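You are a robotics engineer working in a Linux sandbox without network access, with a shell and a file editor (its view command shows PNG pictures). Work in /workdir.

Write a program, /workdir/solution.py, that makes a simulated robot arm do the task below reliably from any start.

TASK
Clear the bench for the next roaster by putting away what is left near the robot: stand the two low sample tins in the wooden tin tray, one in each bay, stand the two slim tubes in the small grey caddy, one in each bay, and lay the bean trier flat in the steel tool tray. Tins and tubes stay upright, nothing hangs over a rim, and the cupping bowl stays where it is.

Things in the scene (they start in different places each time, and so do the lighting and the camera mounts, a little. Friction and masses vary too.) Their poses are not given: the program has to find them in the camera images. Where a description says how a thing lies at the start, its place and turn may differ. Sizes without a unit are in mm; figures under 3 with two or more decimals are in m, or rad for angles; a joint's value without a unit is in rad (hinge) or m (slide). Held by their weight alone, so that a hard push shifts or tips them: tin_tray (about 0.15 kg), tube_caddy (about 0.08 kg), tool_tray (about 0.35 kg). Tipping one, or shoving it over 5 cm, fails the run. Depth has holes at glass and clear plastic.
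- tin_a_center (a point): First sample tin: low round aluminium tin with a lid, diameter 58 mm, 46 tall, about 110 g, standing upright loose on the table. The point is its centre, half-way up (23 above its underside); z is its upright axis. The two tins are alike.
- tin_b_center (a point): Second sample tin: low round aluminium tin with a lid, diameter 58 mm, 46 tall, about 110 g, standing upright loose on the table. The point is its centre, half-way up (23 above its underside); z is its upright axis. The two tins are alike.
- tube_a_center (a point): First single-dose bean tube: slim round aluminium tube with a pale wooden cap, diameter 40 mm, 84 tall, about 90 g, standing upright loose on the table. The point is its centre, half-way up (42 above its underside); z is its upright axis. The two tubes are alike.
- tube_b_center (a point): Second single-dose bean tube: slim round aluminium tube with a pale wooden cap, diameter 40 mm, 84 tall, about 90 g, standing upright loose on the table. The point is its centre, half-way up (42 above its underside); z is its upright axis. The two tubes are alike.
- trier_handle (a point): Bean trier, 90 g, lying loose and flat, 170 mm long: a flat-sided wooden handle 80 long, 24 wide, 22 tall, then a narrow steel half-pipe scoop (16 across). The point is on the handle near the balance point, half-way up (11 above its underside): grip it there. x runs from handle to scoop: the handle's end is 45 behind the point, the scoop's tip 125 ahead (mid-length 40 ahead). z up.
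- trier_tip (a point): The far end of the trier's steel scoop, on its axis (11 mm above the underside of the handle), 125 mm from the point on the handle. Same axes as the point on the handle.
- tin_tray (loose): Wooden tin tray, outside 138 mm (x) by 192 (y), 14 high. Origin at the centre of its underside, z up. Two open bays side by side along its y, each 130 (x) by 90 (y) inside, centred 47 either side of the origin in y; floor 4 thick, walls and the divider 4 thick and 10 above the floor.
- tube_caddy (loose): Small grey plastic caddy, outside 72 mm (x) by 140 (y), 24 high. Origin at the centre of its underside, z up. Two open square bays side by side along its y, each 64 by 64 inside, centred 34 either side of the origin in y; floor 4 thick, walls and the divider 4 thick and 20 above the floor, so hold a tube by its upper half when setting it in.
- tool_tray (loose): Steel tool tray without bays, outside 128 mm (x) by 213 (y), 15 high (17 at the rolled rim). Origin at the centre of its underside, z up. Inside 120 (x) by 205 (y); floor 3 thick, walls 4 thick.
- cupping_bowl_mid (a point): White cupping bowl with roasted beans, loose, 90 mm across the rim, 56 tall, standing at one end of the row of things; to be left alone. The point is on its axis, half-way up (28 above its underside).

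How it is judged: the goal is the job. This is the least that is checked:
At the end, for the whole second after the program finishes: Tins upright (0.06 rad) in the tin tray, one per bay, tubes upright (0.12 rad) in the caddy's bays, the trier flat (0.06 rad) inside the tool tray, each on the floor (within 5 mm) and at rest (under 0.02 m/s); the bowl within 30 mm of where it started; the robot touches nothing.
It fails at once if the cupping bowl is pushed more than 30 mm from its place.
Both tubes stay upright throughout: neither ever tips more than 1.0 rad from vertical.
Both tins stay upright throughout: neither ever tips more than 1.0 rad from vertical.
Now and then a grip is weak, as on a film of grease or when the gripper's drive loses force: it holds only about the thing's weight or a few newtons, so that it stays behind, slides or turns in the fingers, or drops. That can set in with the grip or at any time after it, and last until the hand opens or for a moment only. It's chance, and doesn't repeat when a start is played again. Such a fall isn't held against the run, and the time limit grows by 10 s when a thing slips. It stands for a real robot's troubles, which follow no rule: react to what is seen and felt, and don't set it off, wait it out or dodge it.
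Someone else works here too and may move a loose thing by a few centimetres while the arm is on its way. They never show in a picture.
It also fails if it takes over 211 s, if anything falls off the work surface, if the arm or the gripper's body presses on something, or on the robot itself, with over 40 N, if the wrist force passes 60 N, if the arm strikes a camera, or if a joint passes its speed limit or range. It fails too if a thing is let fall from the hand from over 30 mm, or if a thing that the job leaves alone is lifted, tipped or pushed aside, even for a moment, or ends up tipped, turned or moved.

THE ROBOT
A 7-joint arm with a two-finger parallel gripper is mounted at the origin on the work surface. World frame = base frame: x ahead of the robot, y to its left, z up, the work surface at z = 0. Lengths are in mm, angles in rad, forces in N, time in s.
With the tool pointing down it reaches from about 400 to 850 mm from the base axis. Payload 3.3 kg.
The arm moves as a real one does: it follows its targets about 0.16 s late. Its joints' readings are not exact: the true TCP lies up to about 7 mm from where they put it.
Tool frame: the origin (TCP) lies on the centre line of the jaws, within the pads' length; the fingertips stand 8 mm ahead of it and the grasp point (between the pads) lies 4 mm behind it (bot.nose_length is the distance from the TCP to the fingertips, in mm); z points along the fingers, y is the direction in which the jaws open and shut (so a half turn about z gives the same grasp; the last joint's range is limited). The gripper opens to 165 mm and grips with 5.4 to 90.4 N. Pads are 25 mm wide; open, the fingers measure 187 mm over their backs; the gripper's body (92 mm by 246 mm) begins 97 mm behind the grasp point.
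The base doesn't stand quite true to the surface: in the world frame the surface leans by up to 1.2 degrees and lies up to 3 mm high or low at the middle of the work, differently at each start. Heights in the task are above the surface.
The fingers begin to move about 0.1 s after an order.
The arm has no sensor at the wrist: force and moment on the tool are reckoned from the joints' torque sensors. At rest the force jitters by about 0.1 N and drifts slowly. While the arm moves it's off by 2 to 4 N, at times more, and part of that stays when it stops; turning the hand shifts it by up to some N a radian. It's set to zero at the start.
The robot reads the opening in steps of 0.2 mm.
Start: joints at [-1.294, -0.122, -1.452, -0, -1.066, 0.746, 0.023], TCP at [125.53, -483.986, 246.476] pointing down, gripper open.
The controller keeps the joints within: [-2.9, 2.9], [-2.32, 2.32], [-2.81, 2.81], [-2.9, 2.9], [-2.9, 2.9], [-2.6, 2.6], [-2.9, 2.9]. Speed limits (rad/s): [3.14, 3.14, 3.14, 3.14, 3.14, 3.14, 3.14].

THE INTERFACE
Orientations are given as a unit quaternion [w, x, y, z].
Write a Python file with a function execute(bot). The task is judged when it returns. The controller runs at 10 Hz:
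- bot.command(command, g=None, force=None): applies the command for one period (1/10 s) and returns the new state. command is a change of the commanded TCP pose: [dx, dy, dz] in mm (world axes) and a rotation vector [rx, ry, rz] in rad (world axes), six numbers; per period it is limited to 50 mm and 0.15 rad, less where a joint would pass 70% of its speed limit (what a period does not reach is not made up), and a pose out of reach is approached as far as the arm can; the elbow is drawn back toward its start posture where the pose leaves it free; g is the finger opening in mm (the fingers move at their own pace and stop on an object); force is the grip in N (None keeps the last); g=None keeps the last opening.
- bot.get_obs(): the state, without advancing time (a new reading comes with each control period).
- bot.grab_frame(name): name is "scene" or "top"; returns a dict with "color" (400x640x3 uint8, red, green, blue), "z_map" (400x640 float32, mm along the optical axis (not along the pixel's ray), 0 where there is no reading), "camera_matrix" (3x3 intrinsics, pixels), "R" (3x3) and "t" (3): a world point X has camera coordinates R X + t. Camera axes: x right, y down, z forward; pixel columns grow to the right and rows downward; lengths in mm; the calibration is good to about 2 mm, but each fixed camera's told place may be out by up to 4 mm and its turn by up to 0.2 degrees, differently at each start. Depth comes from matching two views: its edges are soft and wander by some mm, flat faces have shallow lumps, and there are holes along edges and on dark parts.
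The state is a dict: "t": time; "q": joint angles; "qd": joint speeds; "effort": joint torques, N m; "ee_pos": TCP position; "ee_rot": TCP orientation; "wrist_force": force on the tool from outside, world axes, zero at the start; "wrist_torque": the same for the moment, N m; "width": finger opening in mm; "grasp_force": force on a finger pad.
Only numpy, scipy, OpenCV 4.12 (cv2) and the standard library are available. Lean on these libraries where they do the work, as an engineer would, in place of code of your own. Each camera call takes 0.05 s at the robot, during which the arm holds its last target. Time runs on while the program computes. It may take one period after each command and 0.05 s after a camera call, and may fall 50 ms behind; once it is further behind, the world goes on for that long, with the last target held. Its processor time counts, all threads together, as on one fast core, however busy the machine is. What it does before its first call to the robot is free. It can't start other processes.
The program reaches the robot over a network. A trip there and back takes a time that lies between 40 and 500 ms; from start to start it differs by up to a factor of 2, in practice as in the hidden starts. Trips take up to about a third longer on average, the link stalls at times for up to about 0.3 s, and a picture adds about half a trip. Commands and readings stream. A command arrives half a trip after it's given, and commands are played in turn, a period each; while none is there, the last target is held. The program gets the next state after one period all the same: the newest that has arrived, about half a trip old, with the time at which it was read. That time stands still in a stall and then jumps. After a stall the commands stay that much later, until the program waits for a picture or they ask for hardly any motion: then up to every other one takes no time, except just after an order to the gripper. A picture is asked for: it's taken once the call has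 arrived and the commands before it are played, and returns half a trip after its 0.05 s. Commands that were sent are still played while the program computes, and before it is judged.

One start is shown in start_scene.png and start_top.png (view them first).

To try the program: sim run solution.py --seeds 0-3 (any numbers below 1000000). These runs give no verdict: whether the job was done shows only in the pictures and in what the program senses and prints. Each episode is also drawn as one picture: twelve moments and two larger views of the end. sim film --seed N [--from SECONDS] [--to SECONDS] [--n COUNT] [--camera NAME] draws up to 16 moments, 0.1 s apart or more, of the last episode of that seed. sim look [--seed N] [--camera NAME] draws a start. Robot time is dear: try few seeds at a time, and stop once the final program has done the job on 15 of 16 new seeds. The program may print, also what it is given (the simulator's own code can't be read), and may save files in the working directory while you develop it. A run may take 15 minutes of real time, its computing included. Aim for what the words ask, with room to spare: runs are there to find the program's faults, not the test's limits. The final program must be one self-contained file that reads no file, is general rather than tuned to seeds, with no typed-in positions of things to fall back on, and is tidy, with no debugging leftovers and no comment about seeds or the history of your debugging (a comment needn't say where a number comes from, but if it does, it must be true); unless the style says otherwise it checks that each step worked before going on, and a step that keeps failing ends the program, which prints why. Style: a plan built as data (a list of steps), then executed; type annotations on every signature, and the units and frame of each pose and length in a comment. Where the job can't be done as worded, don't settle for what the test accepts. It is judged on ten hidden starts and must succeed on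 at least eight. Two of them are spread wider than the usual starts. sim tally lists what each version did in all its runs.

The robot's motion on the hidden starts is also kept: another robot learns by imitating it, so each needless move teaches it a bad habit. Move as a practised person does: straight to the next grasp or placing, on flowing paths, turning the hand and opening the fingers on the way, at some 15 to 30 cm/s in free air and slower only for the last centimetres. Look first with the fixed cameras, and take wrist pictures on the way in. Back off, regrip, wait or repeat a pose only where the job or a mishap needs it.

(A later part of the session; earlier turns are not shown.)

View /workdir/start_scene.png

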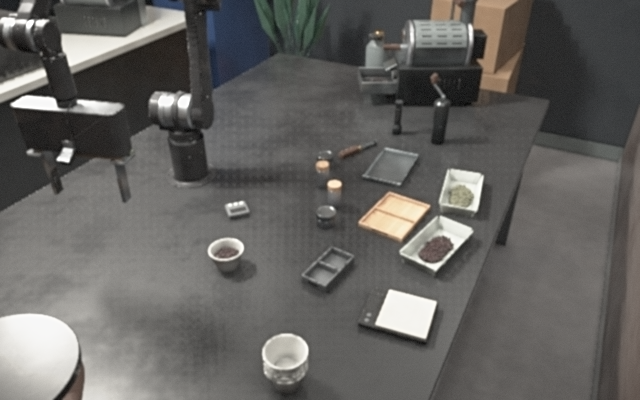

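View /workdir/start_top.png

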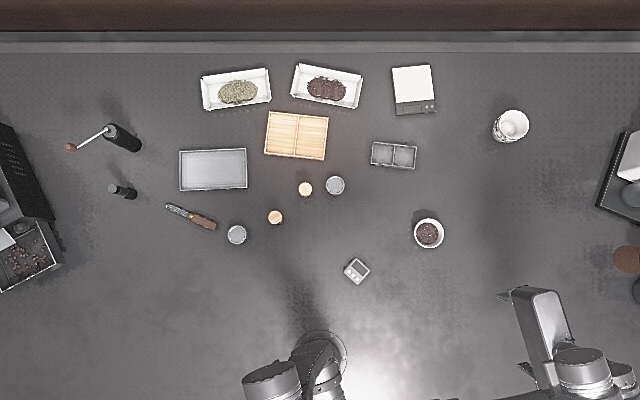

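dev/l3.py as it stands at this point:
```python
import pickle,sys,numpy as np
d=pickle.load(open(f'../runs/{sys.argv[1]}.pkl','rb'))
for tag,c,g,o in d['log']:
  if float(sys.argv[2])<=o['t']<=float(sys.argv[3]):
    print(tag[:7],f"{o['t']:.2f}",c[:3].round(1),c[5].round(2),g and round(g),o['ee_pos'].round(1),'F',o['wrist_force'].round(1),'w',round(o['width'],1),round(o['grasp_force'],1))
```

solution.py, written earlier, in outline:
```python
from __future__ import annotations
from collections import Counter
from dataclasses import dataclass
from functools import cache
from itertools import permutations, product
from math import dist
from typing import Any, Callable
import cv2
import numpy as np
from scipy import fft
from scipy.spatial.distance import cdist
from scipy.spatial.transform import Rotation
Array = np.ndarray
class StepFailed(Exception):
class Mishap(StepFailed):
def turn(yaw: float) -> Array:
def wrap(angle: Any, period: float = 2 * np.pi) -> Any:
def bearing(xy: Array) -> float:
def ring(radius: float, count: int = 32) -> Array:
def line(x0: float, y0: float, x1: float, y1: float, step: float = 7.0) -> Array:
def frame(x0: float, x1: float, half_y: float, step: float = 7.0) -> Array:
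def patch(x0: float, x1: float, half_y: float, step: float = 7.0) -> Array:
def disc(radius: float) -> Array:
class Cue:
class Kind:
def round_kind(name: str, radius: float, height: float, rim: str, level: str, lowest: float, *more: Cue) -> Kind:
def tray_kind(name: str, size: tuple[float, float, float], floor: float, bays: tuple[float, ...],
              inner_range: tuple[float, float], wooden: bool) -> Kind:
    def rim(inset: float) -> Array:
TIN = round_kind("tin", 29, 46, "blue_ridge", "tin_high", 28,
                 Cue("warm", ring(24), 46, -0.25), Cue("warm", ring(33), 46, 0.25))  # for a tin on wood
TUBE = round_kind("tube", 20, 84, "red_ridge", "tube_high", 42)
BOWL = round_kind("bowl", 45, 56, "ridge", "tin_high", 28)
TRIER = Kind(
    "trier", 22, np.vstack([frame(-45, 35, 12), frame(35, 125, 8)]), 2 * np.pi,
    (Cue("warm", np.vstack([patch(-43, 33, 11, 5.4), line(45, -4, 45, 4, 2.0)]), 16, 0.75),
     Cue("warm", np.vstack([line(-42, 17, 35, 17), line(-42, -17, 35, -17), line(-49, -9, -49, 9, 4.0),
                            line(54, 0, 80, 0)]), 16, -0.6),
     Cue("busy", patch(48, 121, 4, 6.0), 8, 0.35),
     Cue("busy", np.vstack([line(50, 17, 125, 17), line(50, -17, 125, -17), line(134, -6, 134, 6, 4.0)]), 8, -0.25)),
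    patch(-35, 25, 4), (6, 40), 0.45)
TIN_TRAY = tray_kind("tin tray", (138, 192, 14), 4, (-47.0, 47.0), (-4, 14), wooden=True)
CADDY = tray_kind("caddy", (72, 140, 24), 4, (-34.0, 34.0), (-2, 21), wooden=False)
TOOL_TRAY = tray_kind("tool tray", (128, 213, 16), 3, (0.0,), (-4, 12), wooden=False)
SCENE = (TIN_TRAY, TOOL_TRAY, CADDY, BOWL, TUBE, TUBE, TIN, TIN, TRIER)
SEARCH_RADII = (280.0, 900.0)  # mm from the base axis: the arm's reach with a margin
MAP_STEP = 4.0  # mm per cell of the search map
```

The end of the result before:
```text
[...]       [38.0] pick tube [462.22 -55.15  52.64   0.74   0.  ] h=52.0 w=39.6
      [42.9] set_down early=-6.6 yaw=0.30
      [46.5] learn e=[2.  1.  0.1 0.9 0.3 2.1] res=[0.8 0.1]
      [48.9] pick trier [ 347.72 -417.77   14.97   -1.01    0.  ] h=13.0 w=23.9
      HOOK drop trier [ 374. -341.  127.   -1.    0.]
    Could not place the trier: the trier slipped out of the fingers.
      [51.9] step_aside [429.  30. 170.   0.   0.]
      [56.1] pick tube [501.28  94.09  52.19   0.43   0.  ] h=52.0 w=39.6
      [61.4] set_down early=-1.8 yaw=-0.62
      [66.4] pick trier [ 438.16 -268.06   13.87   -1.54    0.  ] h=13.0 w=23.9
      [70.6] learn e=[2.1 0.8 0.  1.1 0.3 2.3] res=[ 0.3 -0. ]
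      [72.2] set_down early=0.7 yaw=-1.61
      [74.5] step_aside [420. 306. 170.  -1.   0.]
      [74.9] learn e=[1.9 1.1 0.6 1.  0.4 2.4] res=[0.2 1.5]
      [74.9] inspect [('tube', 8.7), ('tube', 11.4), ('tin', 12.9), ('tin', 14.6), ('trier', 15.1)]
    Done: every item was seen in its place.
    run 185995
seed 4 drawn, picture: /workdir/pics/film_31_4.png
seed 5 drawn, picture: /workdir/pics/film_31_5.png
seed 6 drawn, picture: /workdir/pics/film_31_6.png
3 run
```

```bash
cd /workdir/dev; python3 - <<'E'
import pickle,numpy as np,cv2
ims=[]
for r,ts in (('185038',(0,-2,-1)),('185755',(0,-2,-1))):
    d=pickle.load(open(f'../runs/{r}.pkl','rb'))
    for n in ('top','scene'):
        P=[p for p in d['pics'] if p[1]==n]
        ims.append(np.hstack([P[t][3]['color'] for t in ts]))
cv2.imwrite('../pics/a.png',np.vstack(ims)[...,::-1])
E
python3 l3.py 185995 39.5 43.5
```

View /workdir/pics/a.png

```text
travel 39.58 [  8.  -22.7  -0.3] -0.03 None [ 523.3 -225.5  105.6] F [-5.7 -0.7 -0.4] w 39.7 8.5
travel 39.66 [  5.9 -16.9  -0.4] -0.02 None [ 530.2 -245.4  105.6] F [-5.4 -0.1  0.1] w 39.7 8.5
travel 39.74 [ 3.4 -9.7 -0.4] -0.01 None [ 538.  -267.4  105.7] F [-5.5 -1.  -0.7] w 39.7 8.5
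travel 39.84 [ 1.3 -3.8 -0.3] -0.01 None [ 547.1 -293.7  105.6] F [-3.9 -0.7 -0.8] w 39.7 8.5
travel 39.95 [ 0.3 -0.7 -0.1] -0.0 None [ 556.1 -321.8  105.4] F [-4.3 -0.5 -1.5] w 39.7 8.5
lower 40.49 [-0.   0.  -0.9] 0.0 None [ 573.1 -369.7  103.3] F [-6.   0.2 -0.2] w 39.7 8.5
lower 40.62 [-0.   0.  -3.5] 0.0 None [ 572.3 -369.2  103.2] F [-4.9  0.1 -0.3] w 39.7 8.5
lower 40.72 [-0.   0.  -6.9] 0.0 None [ 572.4 -369.3  103.2] F [-5.3  0.2 -0.3] w 39.7 8.5
lower 40.75 [-0.   0.  -8.9] 0.0 None [ 572.5 -369.3  103.1] F [-5.4 -0.1 -0.9] w 39.7 8.5
lower 40.92 [-0.   0.  -8.4] 0.0 None [ 574.2 -370.   102.5] F [-6.3  0.1 -1.5] w 39.7 8.5
lower 41.02 [-0.   0.  -6.3] 0.0 None [ 575.5 -370.7   99.2] F [-4.5 -1.2  0.5] w 39.7 8.5
lower 41.12 [-0.   0.  -4.5] 0.0 None [ 574.9 -370.3   91.6] F [-4.4 -1.3  0.2] w 39.7 8.5
lower 41.17 [ 0.   0.  -3.8] 0.0 None [ 574.6 -370.1   87.8] F [-3.8 -2.6  0.2] w 39.7 8.5
lower 41.26 [ 0.   0.  -3.3] 0.0 None [ 574.1 -369.7   79.5] F [-3.5 -2.3  0.2] w 39.7 8.5
lower 41.43 [ 0.   0.  -2.3] 0.0 None [ 573.8 -369.5   67.8] F [-5.5 -1.8  1.2] w 39.7 8.5
lower 41.47 [ 0.   0.  -1.2] 0.0 None [ 573.8 -369.5   66.2] F [-5.  -2.   1.1] w 39.7 8.5
lower 41.57 [ 0.   0.  -0.4] 0.0 None [ 573.9 -369.6   62.1] F [-5.5 -1.6  0.9] w 39.7 8.5
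lower 41.70 [ 0.   0.  -0.1] 0.0 None [ 573.9 -369.6   57.5] F [-4.  -1.6  1. ] w 39.7 8.5
set_dow 41.81 [0. 0. 0.] 0.0 None [ 573.9 -369.6   54.9] F [-3.9 -0.7  1.1] w 39.7 8.5
set_dow 41.90 [0. 0. 0.] 0.0 None [ 573.9 -369.6   53.6] F [-4.3 -1.4  0.8] w 39.7 8.5
set_dow 41.98 [0. 0. 0.] 0.0 None [ 574.1 -369.7   53.3] F [-4.7 -0.8  2.1] w 39.7 8.5
set_dow 42.07 [ 0.   0.  -0.8] 0.0 None [ 574.2 -369.8   53.2] F [-4.7 -0.8  1.9] w 39.7 8.5
set_dow 42.20 [ 0.   0.  -0.8] 0.0 None [ 574.2 -369.8   52.9] F [-5.  -0.5  2. ] w 39.7 8.5
set_dow 42.33 [ 0.   0.  -0.8] 0.0 None [ 574.3 -369.8   52.8] F [-5.1 -0.6  2. ] w 39.7 8.5
set_dow 42.42 [ 0.   0.  -0.8] 0.0 None [ 574.4 -369.9   52.5] F [-5.  -0.4  2.1] w 39.7 8.5
set_dow 42.52 [ 0.   0.  -0.8] 0.0 None [ 574.4 -369.9   51.9] F [-4.7 -0.8  1.9] w 39.7 8.5
set_dow 42.62 [ 0.   0.  -0.8] 0.0 None [ 574.3 -369.8   51. ] F [-3.8 -1.3  1.7] w 39.7 8.5
set_dow 42.70 [ 0.   0.  -0.8] 0.0 None [ 574.2 -369.8   50.4] F [-3.4 -1.8  2.2] w 39.7 8.5
set_dow 42.83 [ 0.   0.  -0.8] 0.0 None [ 574.1 -369.8   49.3] F [-3.3 -1.9  1.8] w 39.7 8.5
set_dow 42.93 [ 0.   0.  -0.8] 0.0 None [ 574.  -369.8   48.5] F [-3.3 -2.5  2.7] w 39.7 8.5
release 43.01 [0. 0. 0.] 0.0 56 [ 574.  -369.8   47.9] F [-3.2 -2.4  3.1] w 39.7 8.5
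release 43.13 [0. 0. 0.] 0.0 56 [ 574.  -369.8   46.9] F [-3.1 -2.2  3.1] w 39.7 8.5
release 43.20 [0. 0. 0.] 0.0 56 [ 574.  -369.8   46.3] F [-3.3 -2.   3. ] w 39.7 8.5
release 43.32 [0. 0. 0.] 0.0 56 [ 573.9 -369.7   45.4] F [-3.  -2.3  2.4] w 42.8 0.0
release 43.43 [0. 0. 0.] 0.0 56 [ 572.8 -369.    45. ] F [-2.2 -2.5  1.7] w 54.7 0.0
travel 43.50 [0.  0.  1.1] 0.0 None [ 573.1 -369.2   45. ] F [-2.5 -2.3  1.8] w 55.7 0.0
```

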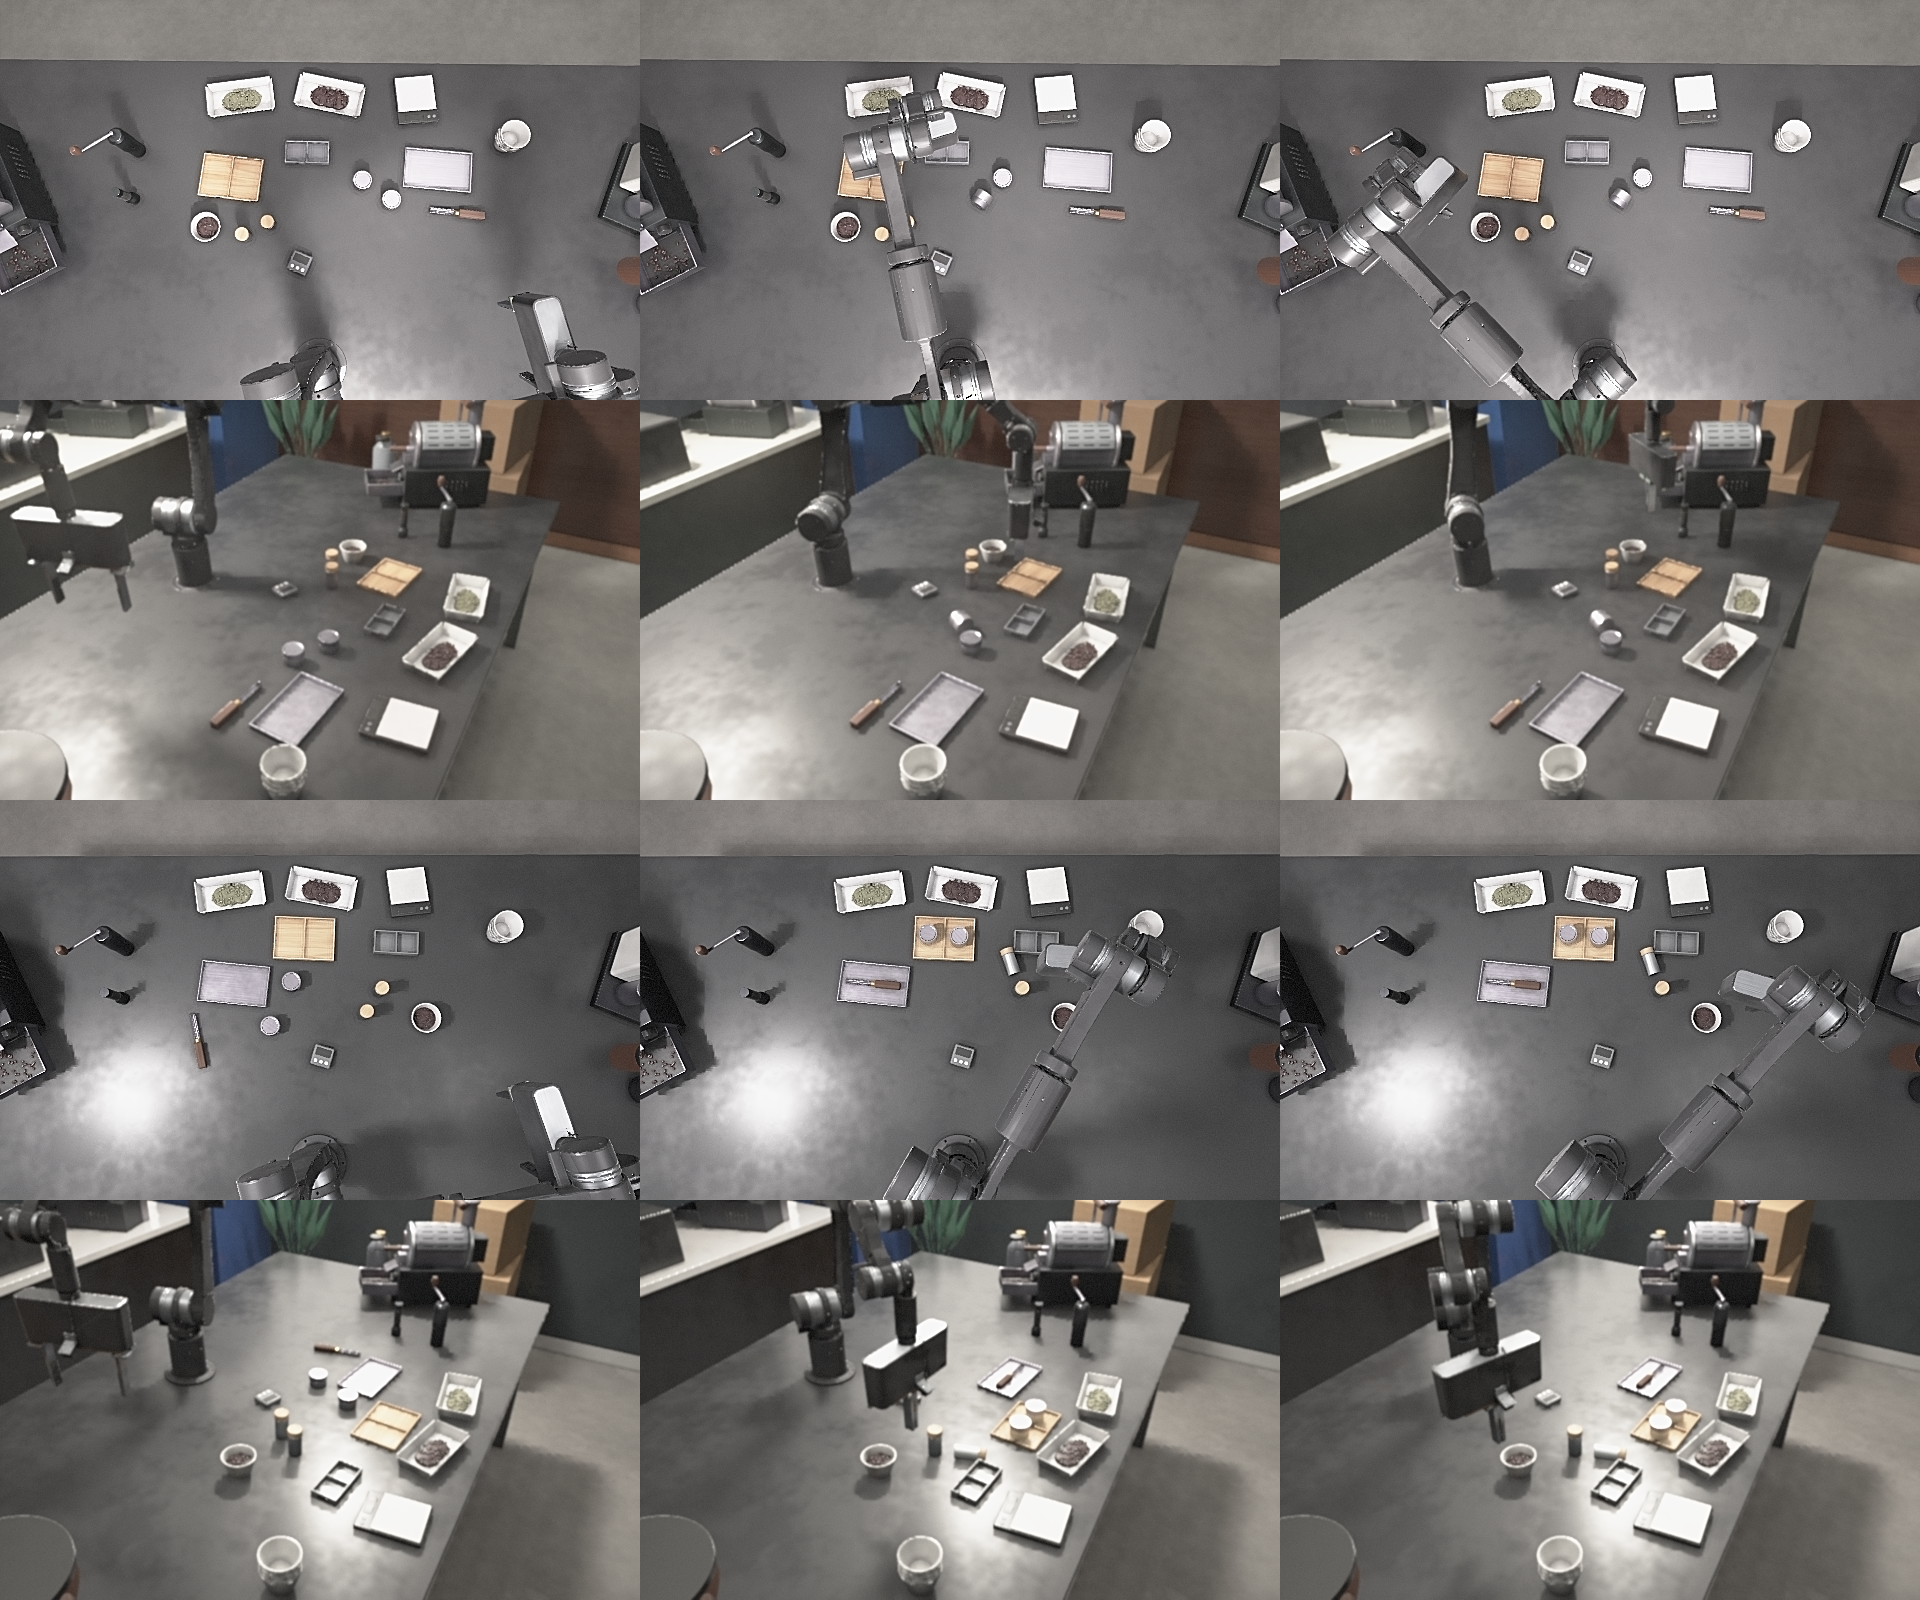

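```bash
cd /workdir/dev; python3 - <<'E'
import sys;sys.path.insert(0,'/workdir')
import pickle
from solution import *
ims=[]
for r,c,c2 in (('185038',(340,198),(322,220)),('185755',(370,162),(330,253))):
    d=pickle.load(open(f'../runs/{r}.pkl','rb'));row=[]
    for n,(u,v) in (('top',c),('scene',c2)):
        f=[p for p in d['pics'] if p[1]==n][-1][3];V=View(f);sl=np.s_[v-28:v+28,u-28:u+28]
        row.append(cv2.resize(f['color'][sl][...,::-1],None,fx=8,fy=8,interpolation=cv2.INTER_CUBIC))
        row.append(cv2.resize(cv2.applyColorMap(np.clip(V.height[sl]*255/80,0,255).astype('u1'),cv2.COLORMAP_TURBO),None,fx=8,fy=8,interpolation=0))
    ims.append(np.hstack(row))
cv2.imwrite('../pics/a.png',np.vstack(ims))
E
cd ..; sim film --seed 4 --from 7.2 --to 8.7 --n 12
```

View /workdir/pics/a.png

```text
picture: /workdir/pics/part_0_4.png
```

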